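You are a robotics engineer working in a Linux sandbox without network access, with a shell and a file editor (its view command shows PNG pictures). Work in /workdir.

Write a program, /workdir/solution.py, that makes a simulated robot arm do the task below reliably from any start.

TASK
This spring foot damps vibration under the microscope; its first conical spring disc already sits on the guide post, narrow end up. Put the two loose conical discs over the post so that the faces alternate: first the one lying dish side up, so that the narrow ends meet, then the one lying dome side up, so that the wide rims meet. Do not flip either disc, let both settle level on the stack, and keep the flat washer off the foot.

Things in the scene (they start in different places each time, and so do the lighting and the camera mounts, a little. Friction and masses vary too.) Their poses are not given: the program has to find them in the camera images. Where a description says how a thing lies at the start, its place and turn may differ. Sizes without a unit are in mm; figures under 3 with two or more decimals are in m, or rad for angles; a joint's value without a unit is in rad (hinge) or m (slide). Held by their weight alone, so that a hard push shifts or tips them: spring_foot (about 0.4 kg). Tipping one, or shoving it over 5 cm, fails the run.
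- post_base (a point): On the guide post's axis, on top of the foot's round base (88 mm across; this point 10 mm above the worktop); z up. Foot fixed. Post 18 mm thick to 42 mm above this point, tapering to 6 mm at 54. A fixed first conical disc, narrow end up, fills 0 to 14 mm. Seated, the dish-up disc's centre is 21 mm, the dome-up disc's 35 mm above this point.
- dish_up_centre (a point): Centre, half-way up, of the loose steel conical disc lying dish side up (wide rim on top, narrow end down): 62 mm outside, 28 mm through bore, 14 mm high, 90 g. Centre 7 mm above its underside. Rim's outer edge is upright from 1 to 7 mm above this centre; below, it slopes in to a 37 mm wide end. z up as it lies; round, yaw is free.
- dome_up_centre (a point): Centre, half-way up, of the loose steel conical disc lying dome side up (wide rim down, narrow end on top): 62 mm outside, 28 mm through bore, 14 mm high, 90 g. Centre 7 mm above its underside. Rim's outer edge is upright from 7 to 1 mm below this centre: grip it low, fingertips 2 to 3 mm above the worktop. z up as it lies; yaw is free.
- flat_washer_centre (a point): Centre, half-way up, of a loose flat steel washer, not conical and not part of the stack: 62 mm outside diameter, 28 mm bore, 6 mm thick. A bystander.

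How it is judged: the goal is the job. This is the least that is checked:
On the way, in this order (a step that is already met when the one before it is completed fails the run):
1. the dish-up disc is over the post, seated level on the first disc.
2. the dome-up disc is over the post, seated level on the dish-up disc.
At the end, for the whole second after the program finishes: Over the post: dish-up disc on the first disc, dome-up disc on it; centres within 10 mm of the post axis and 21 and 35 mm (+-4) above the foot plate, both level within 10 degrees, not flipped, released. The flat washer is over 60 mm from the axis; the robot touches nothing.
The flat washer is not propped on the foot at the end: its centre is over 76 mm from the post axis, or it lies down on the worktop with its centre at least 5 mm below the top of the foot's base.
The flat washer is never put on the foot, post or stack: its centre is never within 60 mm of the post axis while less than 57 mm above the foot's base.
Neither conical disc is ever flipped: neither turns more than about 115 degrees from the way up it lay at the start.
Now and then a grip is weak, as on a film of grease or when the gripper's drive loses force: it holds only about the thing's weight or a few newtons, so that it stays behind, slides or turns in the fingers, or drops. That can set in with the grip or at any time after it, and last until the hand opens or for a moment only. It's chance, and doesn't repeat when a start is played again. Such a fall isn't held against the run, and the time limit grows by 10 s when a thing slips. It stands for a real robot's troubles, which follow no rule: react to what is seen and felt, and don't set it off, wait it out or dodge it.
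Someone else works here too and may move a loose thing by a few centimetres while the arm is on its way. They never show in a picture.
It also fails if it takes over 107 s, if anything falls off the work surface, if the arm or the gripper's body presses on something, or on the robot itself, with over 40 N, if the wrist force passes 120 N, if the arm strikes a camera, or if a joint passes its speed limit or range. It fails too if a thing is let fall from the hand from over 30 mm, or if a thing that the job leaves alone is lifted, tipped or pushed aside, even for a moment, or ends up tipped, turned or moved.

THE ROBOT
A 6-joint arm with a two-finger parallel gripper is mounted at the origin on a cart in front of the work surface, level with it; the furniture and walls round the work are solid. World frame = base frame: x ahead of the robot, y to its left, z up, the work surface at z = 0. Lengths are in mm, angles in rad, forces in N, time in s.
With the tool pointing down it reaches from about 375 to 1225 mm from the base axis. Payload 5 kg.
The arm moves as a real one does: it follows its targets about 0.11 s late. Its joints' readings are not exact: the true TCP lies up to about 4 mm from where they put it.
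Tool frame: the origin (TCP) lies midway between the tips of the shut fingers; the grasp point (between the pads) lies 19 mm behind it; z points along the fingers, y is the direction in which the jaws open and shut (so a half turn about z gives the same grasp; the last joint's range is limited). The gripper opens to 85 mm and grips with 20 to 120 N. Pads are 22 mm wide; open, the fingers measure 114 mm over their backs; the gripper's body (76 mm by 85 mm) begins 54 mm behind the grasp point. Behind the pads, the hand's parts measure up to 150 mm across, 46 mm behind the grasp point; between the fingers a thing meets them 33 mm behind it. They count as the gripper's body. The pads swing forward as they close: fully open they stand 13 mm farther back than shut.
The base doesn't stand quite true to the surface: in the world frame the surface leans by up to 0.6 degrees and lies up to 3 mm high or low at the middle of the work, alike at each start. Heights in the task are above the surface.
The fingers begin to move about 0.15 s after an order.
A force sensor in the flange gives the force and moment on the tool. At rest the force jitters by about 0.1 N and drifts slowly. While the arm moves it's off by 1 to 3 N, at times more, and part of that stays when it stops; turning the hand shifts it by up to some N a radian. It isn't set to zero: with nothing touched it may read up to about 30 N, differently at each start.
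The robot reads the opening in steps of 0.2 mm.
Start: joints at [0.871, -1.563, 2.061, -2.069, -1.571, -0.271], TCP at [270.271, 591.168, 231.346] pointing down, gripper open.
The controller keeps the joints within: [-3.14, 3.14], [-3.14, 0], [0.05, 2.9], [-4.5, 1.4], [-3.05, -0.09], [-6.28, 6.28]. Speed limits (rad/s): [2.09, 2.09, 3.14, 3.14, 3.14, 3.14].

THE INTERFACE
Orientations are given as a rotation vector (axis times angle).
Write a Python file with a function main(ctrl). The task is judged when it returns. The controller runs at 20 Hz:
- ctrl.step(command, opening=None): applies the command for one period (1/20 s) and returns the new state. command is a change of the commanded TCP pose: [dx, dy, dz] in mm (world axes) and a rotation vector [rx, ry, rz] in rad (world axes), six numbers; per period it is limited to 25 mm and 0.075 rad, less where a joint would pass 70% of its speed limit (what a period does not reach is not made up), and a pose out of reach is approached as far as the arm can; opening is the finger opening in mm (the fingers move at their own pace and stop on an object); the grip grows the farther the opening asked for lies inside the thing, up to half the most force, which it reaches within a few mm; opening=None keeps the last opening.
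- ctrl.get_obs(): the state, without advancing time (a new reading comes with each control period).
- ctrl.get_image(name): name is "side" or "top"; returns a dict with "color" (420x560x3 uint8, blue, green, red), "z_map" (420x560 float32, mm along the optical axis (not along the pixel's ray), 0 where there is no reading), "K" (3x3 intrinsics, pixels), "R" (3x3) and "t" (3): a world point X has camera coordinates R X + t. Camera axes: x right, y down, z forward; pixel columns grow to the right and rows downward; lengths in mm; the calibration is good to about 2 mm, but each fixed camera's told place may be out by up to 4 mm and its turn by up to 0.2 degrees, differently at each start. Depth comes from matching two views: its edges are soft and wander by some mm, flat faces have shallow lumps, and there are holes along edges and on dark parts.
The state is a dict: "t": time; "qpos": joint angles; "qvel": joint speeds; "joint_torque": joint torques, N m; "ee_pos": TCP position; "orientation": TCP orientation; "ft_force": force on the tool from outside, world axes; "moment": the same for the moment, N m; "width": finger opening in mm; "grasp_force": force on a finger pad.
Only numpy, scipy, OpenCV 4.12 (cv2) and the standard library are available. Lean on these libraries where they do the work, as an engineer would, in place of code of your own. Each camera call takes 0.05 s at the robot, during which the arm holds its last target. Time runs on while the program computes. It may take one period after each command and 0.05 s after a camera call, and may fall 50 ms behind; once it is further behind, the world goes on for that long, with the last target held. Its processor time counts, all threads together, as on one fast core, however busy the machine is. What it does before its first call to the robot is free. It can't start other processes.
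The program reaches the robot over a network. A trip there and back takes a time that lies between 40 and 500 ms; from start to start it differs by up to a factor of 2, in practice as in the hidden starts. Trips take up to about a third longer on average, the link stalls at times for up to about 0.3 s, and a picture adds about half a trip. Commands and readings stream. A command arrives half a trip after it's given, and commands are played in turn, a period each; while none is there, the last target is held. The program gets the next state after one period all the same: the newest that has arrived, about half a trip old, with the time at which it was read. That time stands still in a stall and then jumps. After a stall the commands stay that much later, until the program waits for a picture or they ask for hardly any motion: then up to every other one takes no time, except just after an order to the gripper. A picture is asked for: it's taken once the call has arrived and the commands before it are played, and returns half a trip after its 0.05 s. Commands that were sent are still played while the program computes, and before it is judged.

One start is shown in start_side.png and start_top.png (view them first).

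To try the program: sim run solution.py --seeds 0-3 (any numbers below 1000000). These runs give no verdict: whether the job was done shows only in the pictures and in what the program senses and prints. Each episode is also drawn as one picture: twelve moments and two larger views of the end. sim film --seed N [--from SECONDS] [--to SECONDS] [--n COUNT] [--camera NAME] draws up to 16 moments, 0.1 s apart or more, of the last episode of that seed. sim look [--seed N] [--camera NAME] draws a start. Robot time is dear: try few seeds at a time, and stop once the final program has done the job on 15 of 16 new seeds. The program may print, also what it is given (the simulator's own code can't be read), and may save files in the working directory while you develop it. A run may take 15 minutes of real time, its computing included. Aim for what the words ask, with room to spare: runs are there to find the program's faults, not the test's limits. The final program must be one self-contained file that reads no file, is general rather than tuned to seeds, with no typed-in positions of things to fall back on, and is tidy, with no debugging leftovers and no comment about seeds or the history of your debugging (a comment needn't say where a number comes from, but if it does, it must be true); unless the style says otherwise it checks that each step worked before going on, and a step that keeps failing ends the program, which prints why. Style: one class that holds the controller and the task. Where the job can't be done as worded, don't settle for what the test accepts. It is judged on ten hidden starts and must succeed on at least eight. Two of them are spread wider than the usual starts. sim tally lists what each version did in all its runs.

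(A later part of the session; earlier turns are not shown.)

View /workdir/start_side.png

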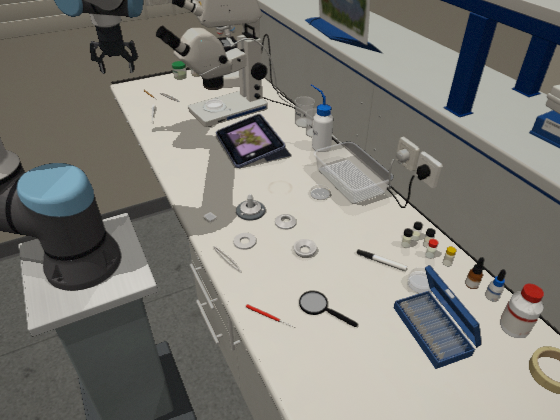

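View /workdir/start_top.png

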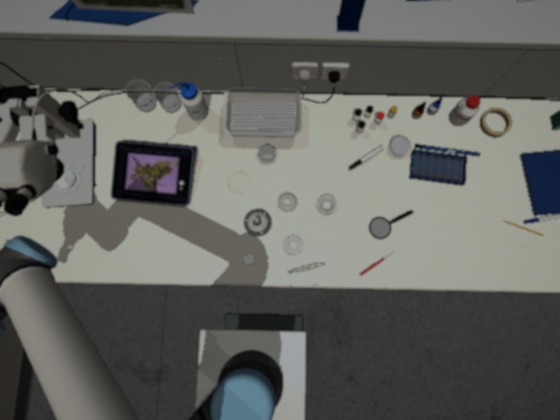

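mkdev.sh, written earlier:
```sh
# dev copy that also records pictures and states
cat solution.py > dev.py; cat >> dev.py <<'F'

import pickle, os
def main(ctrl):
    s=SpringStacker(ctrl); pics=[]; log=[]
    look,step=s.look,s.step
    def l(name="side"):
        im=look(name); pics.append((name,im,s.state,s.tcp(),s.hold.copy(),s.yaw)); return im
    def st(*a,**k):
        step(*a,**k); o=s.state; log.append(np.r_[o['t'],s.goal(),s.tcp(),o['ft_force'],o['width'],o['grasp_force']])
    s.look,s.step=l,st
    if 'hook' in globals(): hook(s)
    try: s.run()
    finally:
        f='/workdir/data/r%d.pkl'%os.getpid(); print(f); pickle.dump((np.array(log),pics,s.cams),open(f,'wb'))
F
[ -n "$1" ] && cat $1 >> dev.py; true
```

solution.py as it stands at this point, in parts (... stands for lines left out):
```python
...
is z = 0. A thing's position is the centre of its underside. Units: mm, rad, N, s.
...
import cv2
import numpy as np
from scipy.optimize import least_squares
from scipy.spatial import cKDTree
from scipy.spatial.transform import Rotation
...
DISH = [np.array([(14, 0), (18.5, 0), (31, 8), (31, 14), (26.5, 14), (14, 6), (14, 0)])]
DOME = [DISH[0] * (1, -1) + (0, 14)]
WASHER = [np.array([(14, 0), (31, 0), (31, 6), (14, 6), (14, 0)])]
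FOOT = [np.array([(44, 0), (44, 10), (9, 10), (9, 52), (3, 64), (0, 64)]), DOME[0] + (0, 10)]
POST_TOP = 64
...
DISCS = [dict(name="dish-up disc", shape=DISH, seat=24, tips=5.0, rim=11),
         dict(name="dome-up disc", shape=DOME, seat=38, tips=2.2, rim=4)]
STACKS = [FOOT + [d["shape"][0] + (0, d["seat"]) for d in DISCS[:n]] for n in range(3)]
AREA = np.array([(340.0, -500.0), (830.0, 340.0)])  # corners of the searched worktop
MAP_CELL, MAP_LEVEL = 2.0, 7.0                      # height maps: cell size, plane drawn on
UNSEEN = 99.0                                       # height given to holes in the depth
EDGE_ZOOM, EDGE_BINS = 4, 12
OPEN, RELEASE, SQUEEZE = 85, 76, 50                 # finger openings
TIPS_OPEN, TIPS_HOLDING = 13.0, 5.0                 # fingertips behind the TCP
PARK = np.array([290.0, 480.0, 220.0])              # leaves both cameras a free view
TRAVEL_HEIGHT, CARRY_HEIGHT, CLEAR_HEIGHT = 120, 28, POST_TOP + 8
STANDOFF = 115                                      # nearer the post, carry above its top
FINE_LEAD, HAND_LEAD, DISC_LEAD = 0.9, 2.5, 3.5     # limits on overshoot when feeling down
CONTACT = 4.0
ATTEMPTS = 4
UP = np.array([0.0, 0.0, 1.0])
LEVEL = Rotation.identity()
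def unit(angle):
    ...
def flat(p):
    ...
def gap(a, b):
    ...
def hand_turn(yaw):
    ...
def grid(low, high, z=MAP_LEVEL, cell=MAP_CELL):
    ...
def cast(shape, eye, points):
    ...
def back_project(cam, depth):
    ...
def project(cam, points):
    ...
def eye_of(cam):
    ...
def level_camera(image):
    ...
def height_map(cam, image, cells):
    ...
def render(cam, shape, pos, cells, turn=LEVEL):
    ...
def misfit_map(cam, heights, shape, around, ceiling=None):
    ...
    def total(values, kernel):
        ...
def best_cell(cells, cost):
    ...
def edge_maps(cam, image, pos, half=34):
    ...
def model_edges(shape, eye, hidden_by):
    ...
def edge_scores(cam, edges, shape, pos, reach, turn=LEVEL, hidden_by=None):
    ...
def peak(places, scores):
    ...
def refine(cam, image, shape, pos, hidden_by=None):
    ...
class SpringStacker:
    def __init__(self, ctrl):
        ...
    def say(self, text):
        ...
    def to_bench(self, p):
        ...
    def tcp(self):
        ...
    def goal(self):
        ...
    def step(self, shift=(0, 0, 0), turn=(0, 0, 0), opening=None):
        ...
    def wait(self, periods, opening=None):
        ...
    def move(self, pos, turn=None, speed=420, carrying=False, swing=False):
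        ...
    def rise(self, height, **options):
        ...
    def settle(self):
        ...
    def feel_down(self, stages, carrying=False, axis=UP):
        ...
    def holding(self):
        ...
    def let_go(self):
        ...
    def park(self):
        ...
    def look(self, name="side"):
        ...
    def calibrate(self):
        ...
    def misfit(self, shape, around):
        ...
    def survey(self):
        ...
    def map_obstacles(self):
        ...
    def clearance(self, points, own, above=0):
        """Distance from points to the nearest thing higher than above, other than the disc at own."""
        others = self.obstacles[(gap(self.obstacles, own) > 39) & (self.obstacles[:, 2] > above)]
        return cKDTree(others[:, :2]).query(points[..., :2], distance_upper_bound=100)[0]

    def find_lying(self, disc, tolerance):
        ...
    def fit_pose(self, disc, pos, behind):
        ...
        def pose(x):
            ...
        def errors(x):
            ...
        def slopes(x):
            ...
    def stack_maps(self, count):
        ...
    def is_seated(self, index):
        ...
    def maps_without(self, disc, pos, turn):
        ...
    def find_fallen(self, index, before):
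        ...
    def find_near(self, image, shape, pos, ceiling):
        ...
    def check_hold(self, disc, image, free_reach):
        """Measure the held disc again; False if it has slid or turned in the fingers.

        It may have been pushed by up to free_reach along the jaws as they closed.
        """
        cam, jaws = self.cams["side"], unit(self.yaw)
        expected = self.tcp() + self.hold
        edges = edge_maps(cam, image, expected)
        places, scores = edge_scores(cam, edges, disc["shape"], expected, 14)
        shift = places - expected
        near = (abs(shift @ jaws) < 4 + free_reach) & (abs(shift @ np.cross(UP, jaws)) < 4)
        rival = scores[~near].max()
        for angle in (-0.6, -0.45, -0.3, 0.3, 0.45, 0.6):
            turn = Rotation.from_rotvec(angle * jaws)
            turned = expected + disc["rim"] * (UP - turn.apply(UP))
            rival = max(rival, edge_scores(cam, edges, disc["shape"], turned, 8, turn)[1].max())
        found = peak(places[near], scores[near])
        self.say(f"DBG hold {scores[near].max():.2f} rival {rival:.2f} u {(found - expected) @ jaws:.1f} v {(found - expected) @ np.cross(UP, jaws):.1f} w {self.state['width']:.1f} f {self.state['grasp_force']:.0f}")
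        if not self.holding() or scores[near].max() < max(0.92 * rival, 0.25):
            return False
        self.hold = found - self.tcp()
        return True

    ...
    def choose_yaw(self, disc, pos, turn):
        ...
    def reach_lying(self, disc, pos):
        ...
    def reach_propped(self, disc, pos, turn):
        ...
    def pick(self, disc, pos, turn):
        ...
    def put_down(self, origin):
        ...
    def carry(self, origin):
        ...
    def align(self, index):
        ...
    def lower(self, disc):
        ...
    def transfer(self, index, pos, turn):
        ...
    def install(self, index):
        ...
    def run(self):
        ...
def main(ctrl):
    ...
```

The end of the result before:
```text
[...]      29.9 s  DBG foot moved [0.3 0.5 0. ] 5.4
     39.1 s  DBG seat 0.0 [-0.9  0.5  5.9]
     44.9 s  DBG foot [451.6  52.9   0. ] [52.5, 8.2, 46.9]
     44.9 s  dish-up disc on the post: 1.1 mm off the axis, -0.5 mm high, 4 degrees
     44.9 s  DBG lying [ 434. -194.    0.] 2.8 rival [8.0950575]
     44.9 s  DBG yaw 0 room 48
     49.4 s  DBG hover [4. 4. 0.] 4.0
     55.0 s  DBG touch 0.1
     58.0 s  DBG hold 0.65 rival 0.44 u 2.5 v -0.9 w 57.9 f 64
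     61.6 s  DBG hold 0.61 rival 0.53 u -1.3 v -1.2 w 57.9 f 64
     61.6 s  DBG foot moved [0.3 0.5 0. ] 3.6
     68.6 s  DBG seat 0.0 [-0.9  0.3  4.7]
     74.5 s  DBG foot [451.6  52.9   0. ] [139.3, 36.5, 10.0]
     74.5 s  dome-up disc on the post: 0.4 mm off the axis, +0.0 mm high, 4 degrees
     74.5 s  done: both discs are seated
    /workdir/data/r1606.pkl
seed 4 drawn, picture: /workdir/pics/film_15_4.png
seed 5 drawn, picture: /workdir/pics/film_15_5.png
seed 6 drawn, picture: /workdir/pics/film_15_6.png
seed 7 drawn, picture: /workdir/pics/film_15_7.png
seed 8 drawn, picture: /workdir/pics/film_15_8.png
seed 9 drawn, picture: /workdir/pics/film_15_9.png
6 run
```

```bash
cd /workdir; cat > t5.py <<'E'
import pickle,glob,sys,numpy as np,cv2
from solution import *
np.set_printoptions(suppress=True,precision=1,linewidth=200)
rows=[]
for f in sys.argv[1:]:
    log,pics,cams=pickle.load(open(f'data/r{f}.pkl','rb'));cam=cams['side'];r=[];k=0
    for name,im,o,tcp,hold,yaw in pics:
        if name=='side' and 55<o['width']<66:
            d=DISCS[min(k//2,1)];k+=1;g=tcp+hold
            p=refine(cam,im,d['shape'],g)
            u,v=project(cam,p+[0,0,10]).astype(int);c=cv2.resize(im['color'][v-18:v+18,u-18:u+18],None,fx=7,fy=7,interpolation=cv2.INTER_NEAREST)
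            P,_,w=model_edges(d['shape'],eye_of(cam)-p,d['shape'])
            for q in project(cam,P[w==1]+p):cv2.circle(c,tuple(((q-[u-18,v-18]+.5)*7).astype(int)),0,(0,0,255))
            r.append(c)
    r=r[:4]
    tops=[p for p in pics if p[0]=='top'];sides=[p for p in pics if p[0]=='side' and p[3][2]>200]
    for j,idx in((-3,0),(-1,1)):
        im=sides[j][1];cells=grid(*AREA)
        rough=best_cell(cells,misfit_map(cam,height_map(cam,im,cells),STACKS[idx+1],AREA.mean(0)))[0]
        ft=refine(cam,im,FOOT,rough,STACKS[idx+1]);d=DISCS[idx]
        print(f,d['name'],(refine(cam,im,d['shape'],ft+d['seat']*UP)-ft)[:2],(refine(cams['top'],tops[j][1],d['shape'],ft+d['seat']*UP)-refine(cams['top'],tops[j][1],FOOT,ft,STACKS[idx+1]))[:2])
        u,v=project(cam,ft+[0,0,25]).astype(int);r.append(cv2.resize(im['color'][v-18:v+18,u-18:u+18],None,fx=7,fy=7,interpolation=cv2.INTER_CUBIC))
    r.append(cv2.resize(tops[0][1]['color'][130:290,220:380],(252,252)))
    rows.append(np.hstack(r))
cv2.imwrite('m.png',np.vstack(rows))
E
python3 t5.py 1566 1568 1571 1569 1603 1606
```

View /workdir/m.png

```text
1566 dish-up disc [-0.3  0.7] [-1.5  0.3]
1566 dome-up disc [0.4 0.5] [-0.2  0.3]
1568 dish-up disc [-1.2  0. ] [-2.  -1.7]
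1568 dome-up disc [0.1 1.1] [ 0.4 -0.4]
1571 dish-up disc [ 0.  -0.4] [-0.6 -0.1]
1571 dome-up disc [0.7 0.9] [-0.5  0.6]
1569 dish-up disc [0.6 2.3] [-1.7 -1.5]
1569 dome-up disc [1.3 0.7] [0.1 0.2]
1603 dish-up disc [2.9 6.6] [-0.9 -0.6]
1603 dome-up disc [-0.3  0.2] [-0.5 -0.1]
1606 dish-up disc [ 0.9 -0.3] [-1.3 -0.4]
1606 dome-up disc [0.6 1.3] [-2.   0.2]
```

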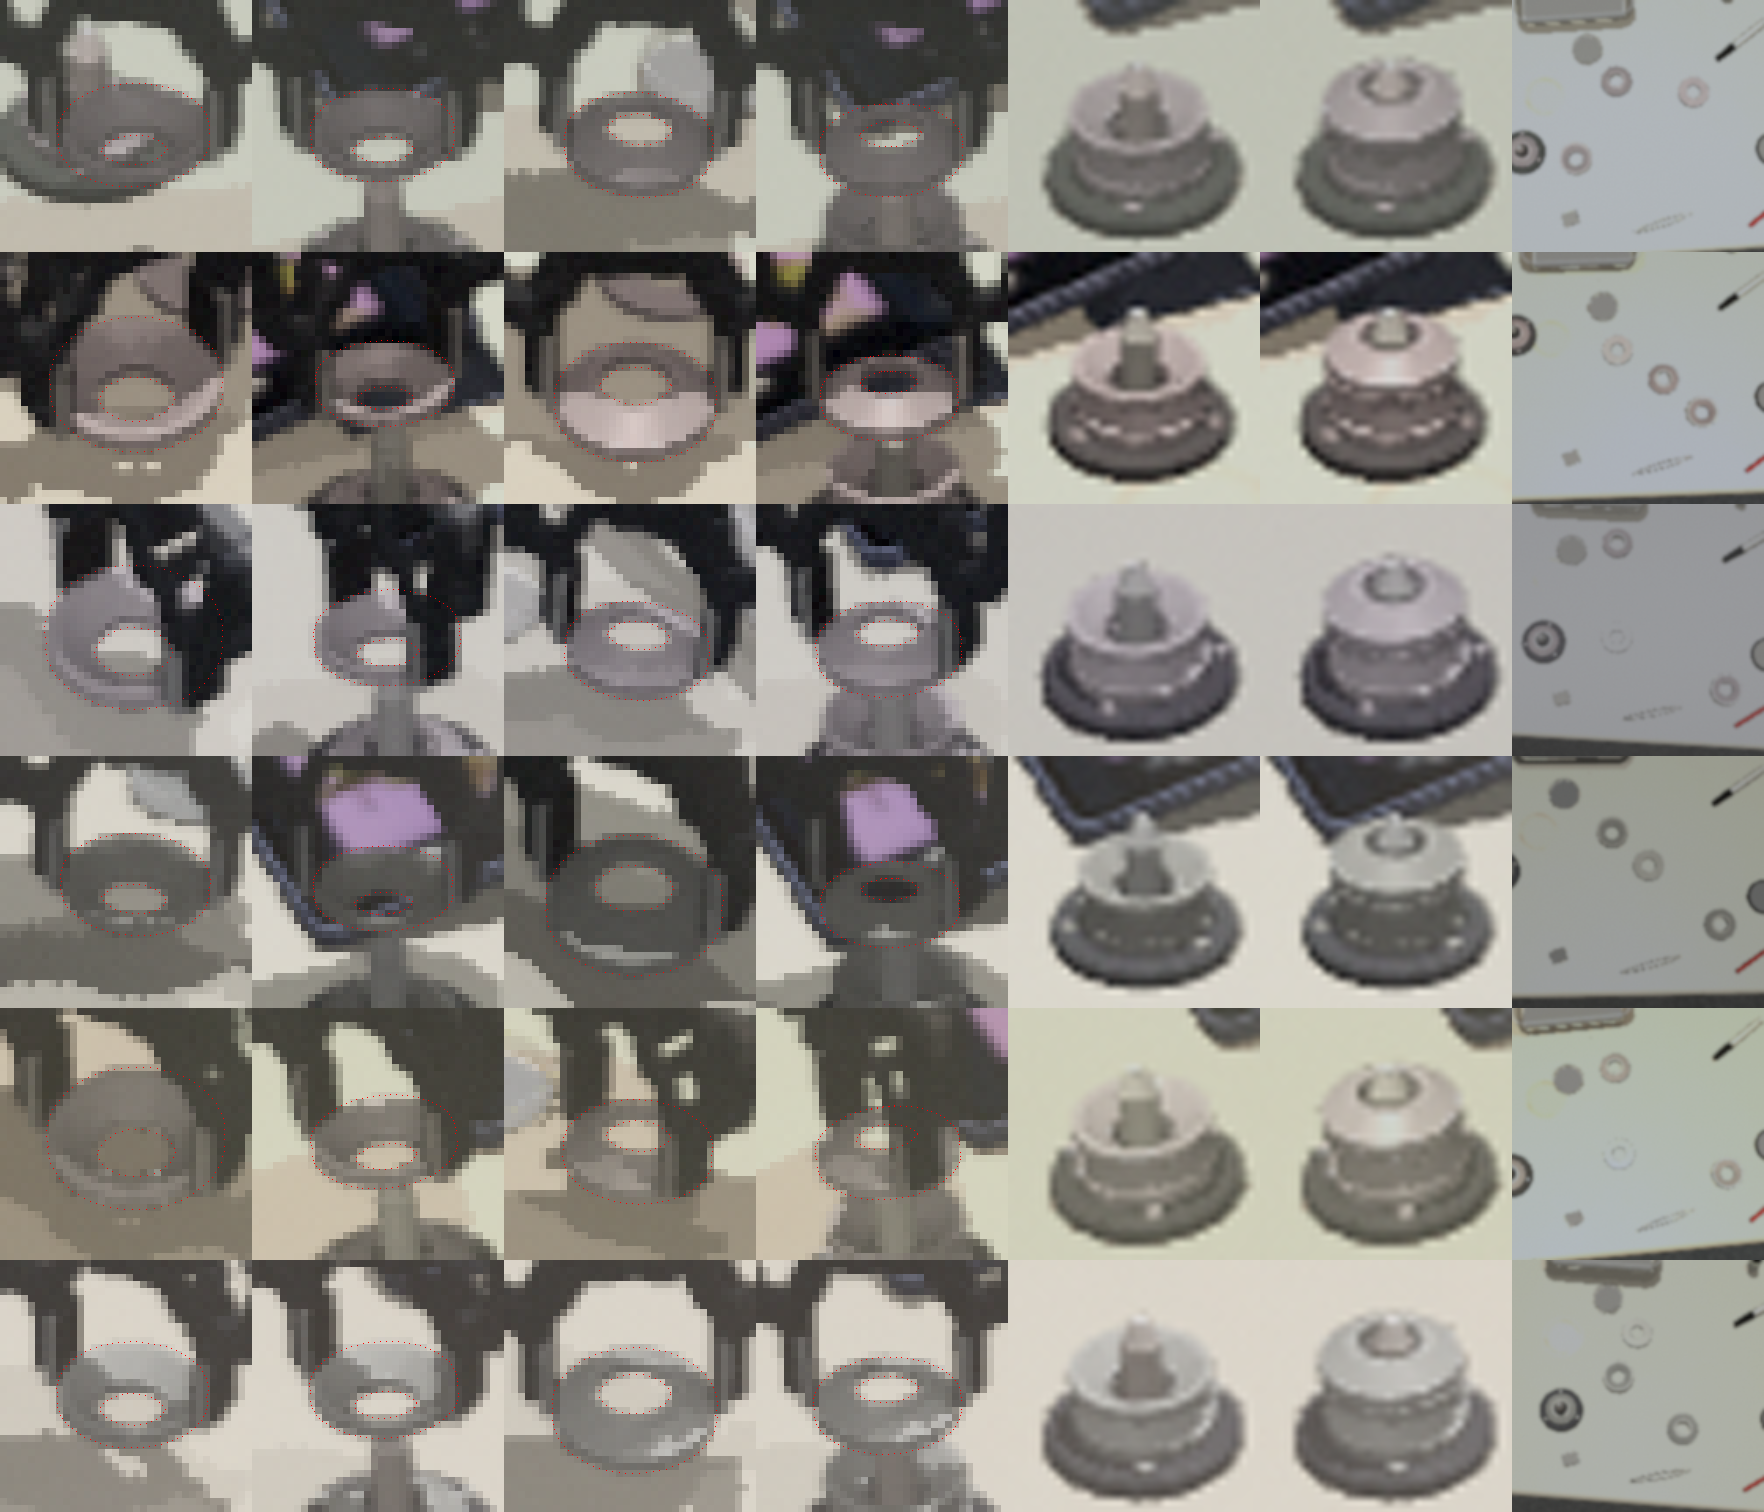

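```bash
cd /workdir; cat > t6.py <<'E'
import pickle,glob,sys,numpy as np,cv2
from solution import *
class C:
    def __init__(s,d): s.d={n:[p[1] for p in d if p[0]==n] for n in('top','side')}
    def get_obs(s): return dict(t=0,ee_pos=np.zeros(3),orientation=np.zeros(3))
    def get_image(s,n): return s.d[n].pop(0)
rows=[[],[]]
for f in sys.argv[1:]:
    s=SpringStacker(C(pickle.load(open(f'data/r{f}.pkl','rb'))[1]));s.say=lambda t:print(t) if 'yaw' in t else 0;s.survey()
    for i,d in enumerate(DISCS):
        p=s.find_lying(d,13)[0];yaw=s.choose_yaw(d,p,LEVEL)
        G=grid(p[:2]-100,p[:2]+100,7,2/3);c=cv2.remap(s.images['top'][0]['color'],project(s.cams['top'],G).astype(np.float32),None,cv2.INTER_CUBIC)
        px=lambda q:tuple(((q[1::-1]-p[1::-1]+100)*1.5).astype(int))
        for q in s.obstacles[gap(s.obstacles,p)<140]:cv2.circle(c,px(q),0,(0,0,255))
        for sg in(-1,1):cv2.polylines(c,[np.array([px(p+sg*a*unit(yaw)+b*unit(yaw+np.pi/2)) for a,b in((43,-11),(57,-11),(57,11),(43,11))])],True,(255,0,0))
        rows[i].append(c[::-1,::-1][:300,:300])
cv2.imwrite('m.png',np.vstack([np.hstack(r) for r in rows]))
E
python3 t6.py 1566 1568 1571 1569 1603 1606
```

View /workdir/m.png

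```text
DBG yaw -10 room 14
DBG yaw -10 room 19
DBG yaw 30 room 8
DBG yaw 0 room 49
DBG yaw -55 room 15
DBG yaw -15 room 9
DBG yaw -5 room 10
DBG yaw 0 room 18
DBG yaw -20 room 7
DBG yaw 30 room 18
DBG yaw 0 room 18
DBG yaw 0 room 26
```

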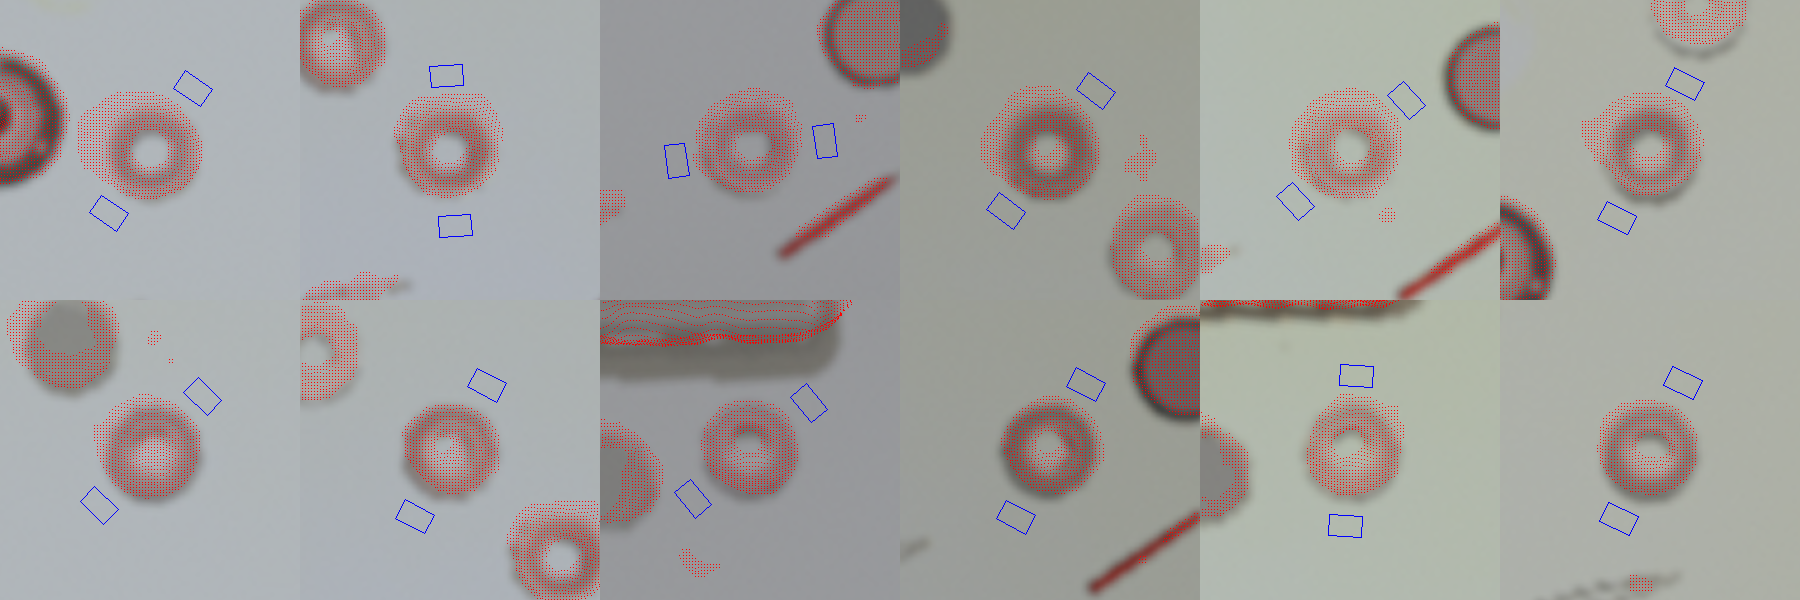

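```bash
cd /workdir; python3 - <<'E'
s=open('solution.py').read()
def rep(a,b):
    global s
    assert s.count(a)==1,a
    s=s.replace(a,b)
rep('''        others = self.obstacles[(gap(self.obstacles, own) > 39) & (self.obstacles[:, 2] > above)]
''','''        height = self.obstacles[:, 2]
        blurred_radius = np.where(height < 6, 51, 40)
        others = self.obstacles[(gap(self.obstacles, own) > blurred_radius) & (height > above)]
''')
rep("(abs(shift @ jaws) < 4 + free_reach) & (abs(shift @ np.cross(UP, jaws)) < 4)","(abs(shift @ jaws) < 4.5 + free_reach) & (abs(shift @ np.cross(UP, jaws)) < 4.5)")
rep("max(0.92 * rival, 0.25)","max(0.9 * rival, 0.2)")
rep("expected, 14)","expected, 15)")
open('solution.py','w').write(s)
E
cat > hk.py <<'E'
def drop(s,p):
    s.rise(p[2]-s.hold[2]); s.move(p-s.hold,speed=200); s.wait(4); s.wait(5,68); s.wait(14,SQUEEZE); s.say("INJECT drop"); return False
def hook(s):
    carry,lower=s.carry,s.lower; n=[0,0]
    def c(o):
        n[0]+=1; w=WHAT.get(n[0]); d=(o-s.foot)/gap(o,s.foot)
        if w=='foot': return drop(s,s.foot+58*d+50*UP)
        if w=='post': return drop(s,s.foot+20*d+72*UP)
        if w=='washer':
            p=best_cell(s.cells,s.misfit(WASHER,s.foot))[0]; return drop(s,p+40*(o-p)/gap(o,p)+28*UP)
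        return carry(o)
    def l(d):
        w=WHAT.get(n[0])
        if w=='bias': s.move(s.goal()+8.5*unit(n[0]*2.0)); s.say("INJECT bias")
        return lower(d)
    s.carry,s.lower=c,l
E
i=0; for w in "{1:'foot',3:'bias'}" "{1:'bias',2:'washer'}" "{1:'post'}"; do i=$((i+1)); sh mkdev.sh hk.py; echo "WHAT=$w" >> dev.py; cp dev.py inj$i.py; sim run inj$i.py --seeds $((9+i)); done
```

```text
seed 10: ran (88.28 s, 2.03 s of it while the program computed)
  peaks (forces smoothed over 0.04 s; joint_speed as a share of its limit): {'wrist_N': 52.98, 'joint_speed': 0.37}
  printed:
      1.7 s  DBG foot [533.2 109.2   0. ] [6.3, 44.5, 124.8]
      1.7 s  DBG lying [ 552. -202.    0.] 4.2 rival [11.258812]
      1.7 s  DBG yaw 0 room 28
      6.9 s  DBG hover [0. 2. 0.] 3.6
     12.2 s  DBG touch 4.7
     14.6 s  DBG hold 0.40 rival 0.38 u -3.5 v -0.4 w 58.6 f 64
     18.2 s  INJECT drop
     18.2 s  the dish-up disc was lost on the way
     23.3 s  DBG foot [533.1 108.9   0. ] [7.6, 52.5, 136.6]
     23.3 s  DBG lying [538.  30.   0.] 5.7 rival [10.294014]
     23.3 s  DBG yaw 5 room 16
     27.1 s  DBG hover [-2. -0.  0.] 5.8
     32.7 s  DBG touch -0.9
     35.8 s  DBG hold 0.12 rival 0.31 u 7.1 v 4.0 w 50.0 f 0
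     35.8 s  the dish-up disc slipped as it was lifted
     41.0 s  DBG foot [533.1 108.7   0. ] [8.0, 53.4, 139.6]
     41.0 s  DBG lying [534.  30.   0.] 5.7 rival [12.577829]
     41.0 s  DBG yaw 5 room 18
     44.6 s  DBG hover [ 2. -0.  0.] 5.6
     48.5 s  DBG hold 0.52 rival 0.41 u -1.6 v -0.6 w 58.8 f 64
     50.1 s  DBG hold 0.52 rival 0.49 u 2.2 v -0.1 w 58.8 f 64
     50.1 s  DBG foot moved [0.1 0.7 0. ] 4.8
     56.1 s  DBG seat 5.6 [-3.5  0.7 15.4]
     61.0 s  DBG foot [533.4 109.7   0. ] [58.2, 7.0, 40.0]
     61.0 s  dish-up disc on the post: 1.0 mm off the axis, +0.5 mm high, 4 degrees
     61.0 s  DBG lying [ 600. -126.    0.] 3.8 rival [8.333456]
     61.0 s  DBG yaw 0 room 59
     65.3 s  DBG hover [0. 0. 0.] 4.4
     69.7 s  DBG touch 0.7
     72.1 s  DBG hold 0.54 rival 0.40 u 1.1 v -1.0 w 57.5 f 64
     75.6 s  DBG hold 0.52 rival 0.47 u -2.1 v -0.2 w 57.5 f 64
     75.6 s  DBG foot moved [0.1 0.5 0. ] 6.0
     76.3 s  INJECT bias
     81.6 s  DBG seat -0.5 [-1.1  0.   4. ]
     86.5 s  DBG foot [537.3 108.6   0. ] [149.8, 42.8, 10.2]
     86.5 s  dome-up disc on the post: 5.6 mm off the axis, +0.4 mm high, 1 degrees
     86.5 s  done: both discs are seated
    /workdir/data/r1745.pkl
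seed 10 drawn, picture: /workdir/pics/film_16_10.png
1 run
seed 11: ran (89.49 s, 2.54 s of it while the program computed)
  peaks (forces smoothed over 0.04 s; joint_speed as a share of its limit): {'wrist_N': 35.1, 'joint_speed': 0.38}
  printed:
      2.1 s  DBG foot [455.2 146.2   0. ] [5.1, 55.3, 140.6]
      2.1 s  DBG lying [ 572. -126.    0.] 5.1 rival [12.470205]
      2.1 s  DBG yaw 40 room 19
      7.5 s  DBG hover [4. 2. 0.] 4.4
     13.9 s  DBG touch 4.1
     16.6 s  DBG hold 0.48 rival 0.38 u -3.1 v 1.6 w 58.8 f 64
     21.0 s  DBG hold 0.53 rival 0.45 u -1.9 v -1.4 w 58.8 f 64
     21.0 s  DBG foot moved [0.2 0.3 0. ] 5.7
     21.6 s  INJECT bias
     30.2 s  DBG seat 0.0 [-1.6 -0.   4.1]
     35.3 s  DBG foot [453.8 149.8   0. ] [58.3, 11.7, 39.2]
     35.3 s  dish-up disc on the post: 3.2 mm off the axis, -2.0 mm high, 1 degrees
     35.3 s  DBG lying [546. -28.   0.] 4.0 rival [7.774209]
     35.3 s  DBG yaw 5 room 18
     39.7 s  DBG hover [2. 0. 0.] 4.1
     45.2 s  DBG touch -0.2
     47.9 s  DBG hold 0.51 rival 0.50 u -1.8 v 3.5 w 57.9 f 64
     51.7 s  INJECT drop
     51.7 s  the dome-up disc was lost on the way
     58.9 s  DBG foot [453.8 149.9   0. ] [56.1, 12.0, 43.0]
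     58.9 s  DBG lying [ 590. -322.    0.] 8.8 rival [23.027727]
     58.9 s  DBG fallen [ 588.9 -324.2    3.9] [-7. -1.  0.] -9.4
     58.9 s  DBG yaw 25 room 17
     70.8 s  DBG hold 0.65 rival 0.48 u 1.5 v 0.0 w 57.9 f 64
     76.3 s  DBG hold 0.49 rival 0.49 u -2.5 v -3.8 w 57.9 f 64
     76.3 s  DBG foot moved [-0. -0.  0.] 7.4
     82.5 s  DBG seat 0.7 [-0.8  0.1  4.2]
     87.7 s  DBG foot [453.8 150.    0. ] [146.4, 44.6, 9.6]
     87.7 s  dome-up disc on the post: 1.4 mm off the axis, -0.6 mm high, 4 degrees
     87.7 s  done: both discs are seated
    /workdir/data/r1784.pkl
seed 11 drawn, picture: /workdir/pics/film_17_11.png
1 run
seed 12: ran (93.62 s, 2.06 s of it while the program computed)
  peaks (forces smoothed over 0.04 s; joint_speed as a share of its limit): {'wrist_N': 42.3, 'joint_speed': 0.4}
  printed:
      2.6 s  DBG foot [408.2 218.2   0. ] [6.1, 49.6, 131.4]
      2.6 s  DBG lying [492. -24.   0.] 5.9 rival [10.562667]
      2.6 s  DBG yaw 0 room 54
      7.3 s  DBG hover [0. 2. 0.] 7.5
     14.9 s  DBG touch 4.0
     17.8 s  DBG hold 0.66 rival 0.49 u -4.1 v -0.7 w 58.6 f 64
     21.3 s  INJECT drop
     21.3 s  the dish-up disc could not be lined up
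     26.9 s  DBG foot [408.2 218.2   0. ] [6.8, 49.0, 130.9]
     26.9 s  DBG lying [422. 136.   0.] 3.9 rival [10.89245]
     26.9 s  DBG yaw 0 room 20
     30.7 s  DBG hover [0. 2. 0.] 4.6
     37.3 s  DBG touch -0.1
     40.8 s  DBG hold 0.57 rival 0.46 u -0.0 v -0.1 w 58.6 f 64
     42.9 s  DBG hold 0.60 rival 0.53 u -0.7 v -1.3 w 58.6 f 64
     42.9 s  DBG foot moved [ 0.  -0.1  0. ] 7.3
     52.7 s  DBG seat 0.4 [-1.8 -0.   6.2]
     58.2 s  DBG foot [408.2 219.    0. ] [57.6, 7.1, 36.5]
     58.2 s  dish-up disc on the post: 1.5 mm off the axis, +1.2 mm high, 2 degrees
     58.2 s  DBG lying [ 514. -174.    0.] 4.1 rival [6.4312034]
     58.2 s  DBG yaw 0 room 53
     63.1 s  DBG hover [0. 0. 0.] 4.7
     69.9 s  DBG touch 0.4
     73.0 s  DBG hold 0.69 rival 0.50 u 0.3 v 0.3 w 59.5 f 36
     78.0 s  DBG hold 0.68 rival 0.64 u -2.1 v -3.3 w 59.5 f 36
     78.0 s  DBG foot moved [ 0.3 -0.4  0. ] 6.5
     86.1 s  DBG seat -1.1 [-0.8  0.6  4.1]
     91.8 s  DBG foot [408.  219.1   0. ] [134.7, 35.1, 6.7]
     91.8 s  dome-up disc on the post: 4.3 mm off the axis, +0.5 mm high, 3 degrees
     91.8 s  done: both discs are seated
    /workdir/data/r1810.pkl
seed 12 drawn, picture: /workdir/pics/film_18_12.png
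1 run
```

```bash
cd /workdir; python3 -c "
import pickle,numpy as np
np.set_printoptions(suppress=True,precision=2,linewidth=200)
log=pickle.load(open('data/r1745.pkl','rb'))[0]
k=(log[:,0]>33.5)&(log[:,0]<35);print(log[k][::2][:,[0,3,6,7,8,9,10,11]])
k=(log[:,0]>52)&(log[:,0]<57);print(log[k][::3][:,[0,3,6,7,8,9,10,11]])
log=pickle.load(open('data/r1810.pkl','rb'))[0]
k=(log[:,0]>70.5)&(log[:,0]<72.5);print(log[k][::2][:,[0,3,6,7,8,9,10,11]])
"
cat > t7.py <<'E'
import pickle,sys,numpy as np,cv2
from solution import *
rows=[]
for f,split in((1745,60),(1784,35),(1810,58)):
    log,pics,cams=pickle.load(open(f'data/r{f}.pkl','rb'));cam=cams['side'];r=[]
    for name,im,o,tcp,hold,yaw in pics:
        if name=='side' and 55<o['width']<66:
            d=DISCS[int(o['t']>split)];p=refine(cam,im,d['shape'],tcp+hold)
            u,v=project(cam,p+[0,0,10]).astype(int);c=cv2.resize(im['color'][v-18:v+18,u-18:u+18],None,fx=9,fy=9,interpolation=cv2.INTER_NEAREST)
            P,_,w=model_edges(d['shape'],eye_of(cam)-p,d['shape'])
            for q in project(cam,P[w==1]+p):cv2.circle(c,tuple(((q-[u-18,v-18]+.5)*9).astype(int)),1,(0,0,255))
            r.append(c)
    rows.append(np.hstack(r[:5]))
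cv2.imwrite('m.png',np.vstack(rows))
E
python3 t7.py; sim film --seed 11 --from 49 --to 71 --n 12
```

View /workdir/m.png

```text
[[33.53  0.   -0.04  4.12 21.13 11.89 80.59  0.  ]
 [33.66  0.    0.01  4.21 21.14 11.77 68.15  0.  ]
 [33.73  0.    0.01  4.27 21.18 11.79 64.38  0.  ]
 [33.85  0.    0.5  -2.49 22.65 36.46 59.05 59.32]
 [33.94  0.    0.61 -0.24 22.13 30.45 59.05 60.11]
 [34.05  1.61  0.28  4.12 20.67 11.67 60.61 18.85]
 [34.12  6.31  0.07  4.36 20.83 13.27 61.05  9.61]
 [34.23 13.67  0.05  4.45 21.14 13.53 61.05  9.  ]
 [34.33 23.04  0.05  4.6  20.85 13.53 61.05  8.98]
 [34.45 33.59  0.88  4.3  20.5  11.47 61.05  8.64]
 [34.53 44.38  3.47  4.41 20.75 10.85 61.05  7.67]
 [34.64 54.46  9.79  4.41 21.43 12.24 57.94  0.  ]
 [34.75 62.92 18.84  4.43 21.15 12.27 49.95  0.  ]
 [34.83 69.01 27.1   4.27 20.67 10.67 49.95  0.  ]
 [34.93 72.2  37.72  3.46 21.69 13.01 49.95  0.  ]]
[[52.05 57.29 60.33  4.36 21.08 12.38 58.83 64.35]
 [52.18 56.17 59.46  4.76 21.13 12.14 58.83 64.35]
 [52.35 55.04 58.1   4.27 20.89 12.2  58.83 64.35]
 [52.47 53.76 57.05  4.32 20.57 11.5  58.83 64.35]
 [52.63 52.66 55.89  4.13 21.26 12.08 58.83 64.35]
 [52.77 51.43 54.72  3.91 21.62 12.02 58.83 64.35]
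 [52.94 50.36 53.46  4.32 21.35 11.93 58.83 64.35]
 [53.09 49.25 52.32  4.33 20.99 12.02 58.83 64.35]
 [53.23 48.06 51.19  4.48 21.31 12.13 58.83 64.35]
 [53.4  46.92 49.93  3.96 21.29 11.82 58.83 64.35]
 [53.54 45.73 48.9   3.62 21.5  12.32 58.83 64.35]
 [53.69 44.64 47.81  3.84 21.16 11.35 58.83 64.35]
 [53.85 43.46 46.52  3.7  21.42 11.48 58.83 64.35]
 [53.99 42.32 45.47  3.71 21.36 11.66 58.83 64.35]
 [54.15 41.17 44.31  4.27 21.2  11.73 60.83  9.94]
 [54.3  39.99 43.08  4.35 21.71 11.95 57.28 63.92]
 [54.45 38.84 41.98  3.73 20.88 11.73 57.28 63.93]
 [54.58 37.84 41.03  3.59 20.98 11.72 57.28 63.93]
 [54.75 36.7  39.63  3.66 21.28 11.61 57.28 63.93]
 [54.9  35.43 38.53  3.96 21.86 12.18 57.28 63.93]
 [55.02 34.48 37.7   4.05 20.9  12.07 57.28 63.94]
 [55.19 33.35 36.32  4.01 20.36 12.05 57.28 63.94]
 [55.32 31.95 35.33  3.96 21.04 11.9  57.28 63.94]
 [55.49 31.09 34.23  3.87 21.17 11.54 57.28 63.94]
 [55.65 29.86 32.88  3.91 20.93 11.86 57.28 63.94]
 [55.8  28.61 31.78  3.24 21.3  11.75 57.28 63.94]
 [55.94 27.63 30.86  3.86 21.71 14.51 57.28 64.64]
 [56.09 30.16 30.02 -0.81 21.98 34.28 57.28 68.61]
 [56.23 30.16 29.71 -4.72 22.55 50.88 57.28 71.78]
 [56.39 30.16 29.42 -8.16 22.93 66.86 57.28 74.62]
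 [56.55 30.16 30.34  4.77 21.2  15.32 57.28 65.67]
 [56.7  30.16 30.18  3.97 21.13 12.48 75.26  0.  ]
 [56.84 41.45 30.16  3.99 21.23 12.49 75.92  0.  ]]
[[ 70.53  -2.8  -13.06  -0.29  18.98   4.15  85.03   4.28]
 [ 70.6   -2.8  -12.31   4.03  16.2   -4.98  85.03   0.  ]
 [ 70.6   -2.8  -12.31   4.03  16.2   -4.98  85.03   0.  ]
 [ 70.86  -2.8   -3.18   4.59  16.1   -4.18  85.03   0.  ]
 [ 70.95  -2.8   -2.8    5.06  16.43  -4.48  77.26   0.  ]
 [ 71.04  -2.8   -2.79   5.1   16.21  -4.7   69.49   0.  ]
 [ 71.16  -2.8   -2.8    5.07  16.25  -4.79  68.82   0.  ]
 [ 71.24  -2.8   -2.8    4.99  16.35  -4.72  64.16   0.  ]
 [ 71.34  -2.8   -2.46  -0.04  19.78  17.92  59.27  39.8 ]
 [ 71.44  -2.8   -2.12  -0.23  19.81  17.13  58.16  59.21]
 [ 71.54  -1.93  -2.32   5.6   15.9   -0.28  57.94  67.63]
 [ 71.59   4.37  -2.41   5.81  16.13  -0.35  57.94  68.29]
 [ 71.69  14.04  -2.74   4.56  16.27  -4.21  59.5   36.97]
 [ 71.77  22.53  -2.75   4.53  16.43  -3.7   59.5   36.34]
 [ 71.94  25.89  -2.75   4.68  16.4   -3.82  59.5   36.31]
 [ 72.04  25.89  -2.74   4.91  16.51  -4.18  59.5   36.27]
 [ 72.16  25.89  -0.98   4.7   16.68  -5.96  59.5   36.13]
 [ 72.23  25.89   3.32   4.55  16.45  -5.34  59.5   36.13]]
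picture: /workdir/pics/part_0_11.png
```

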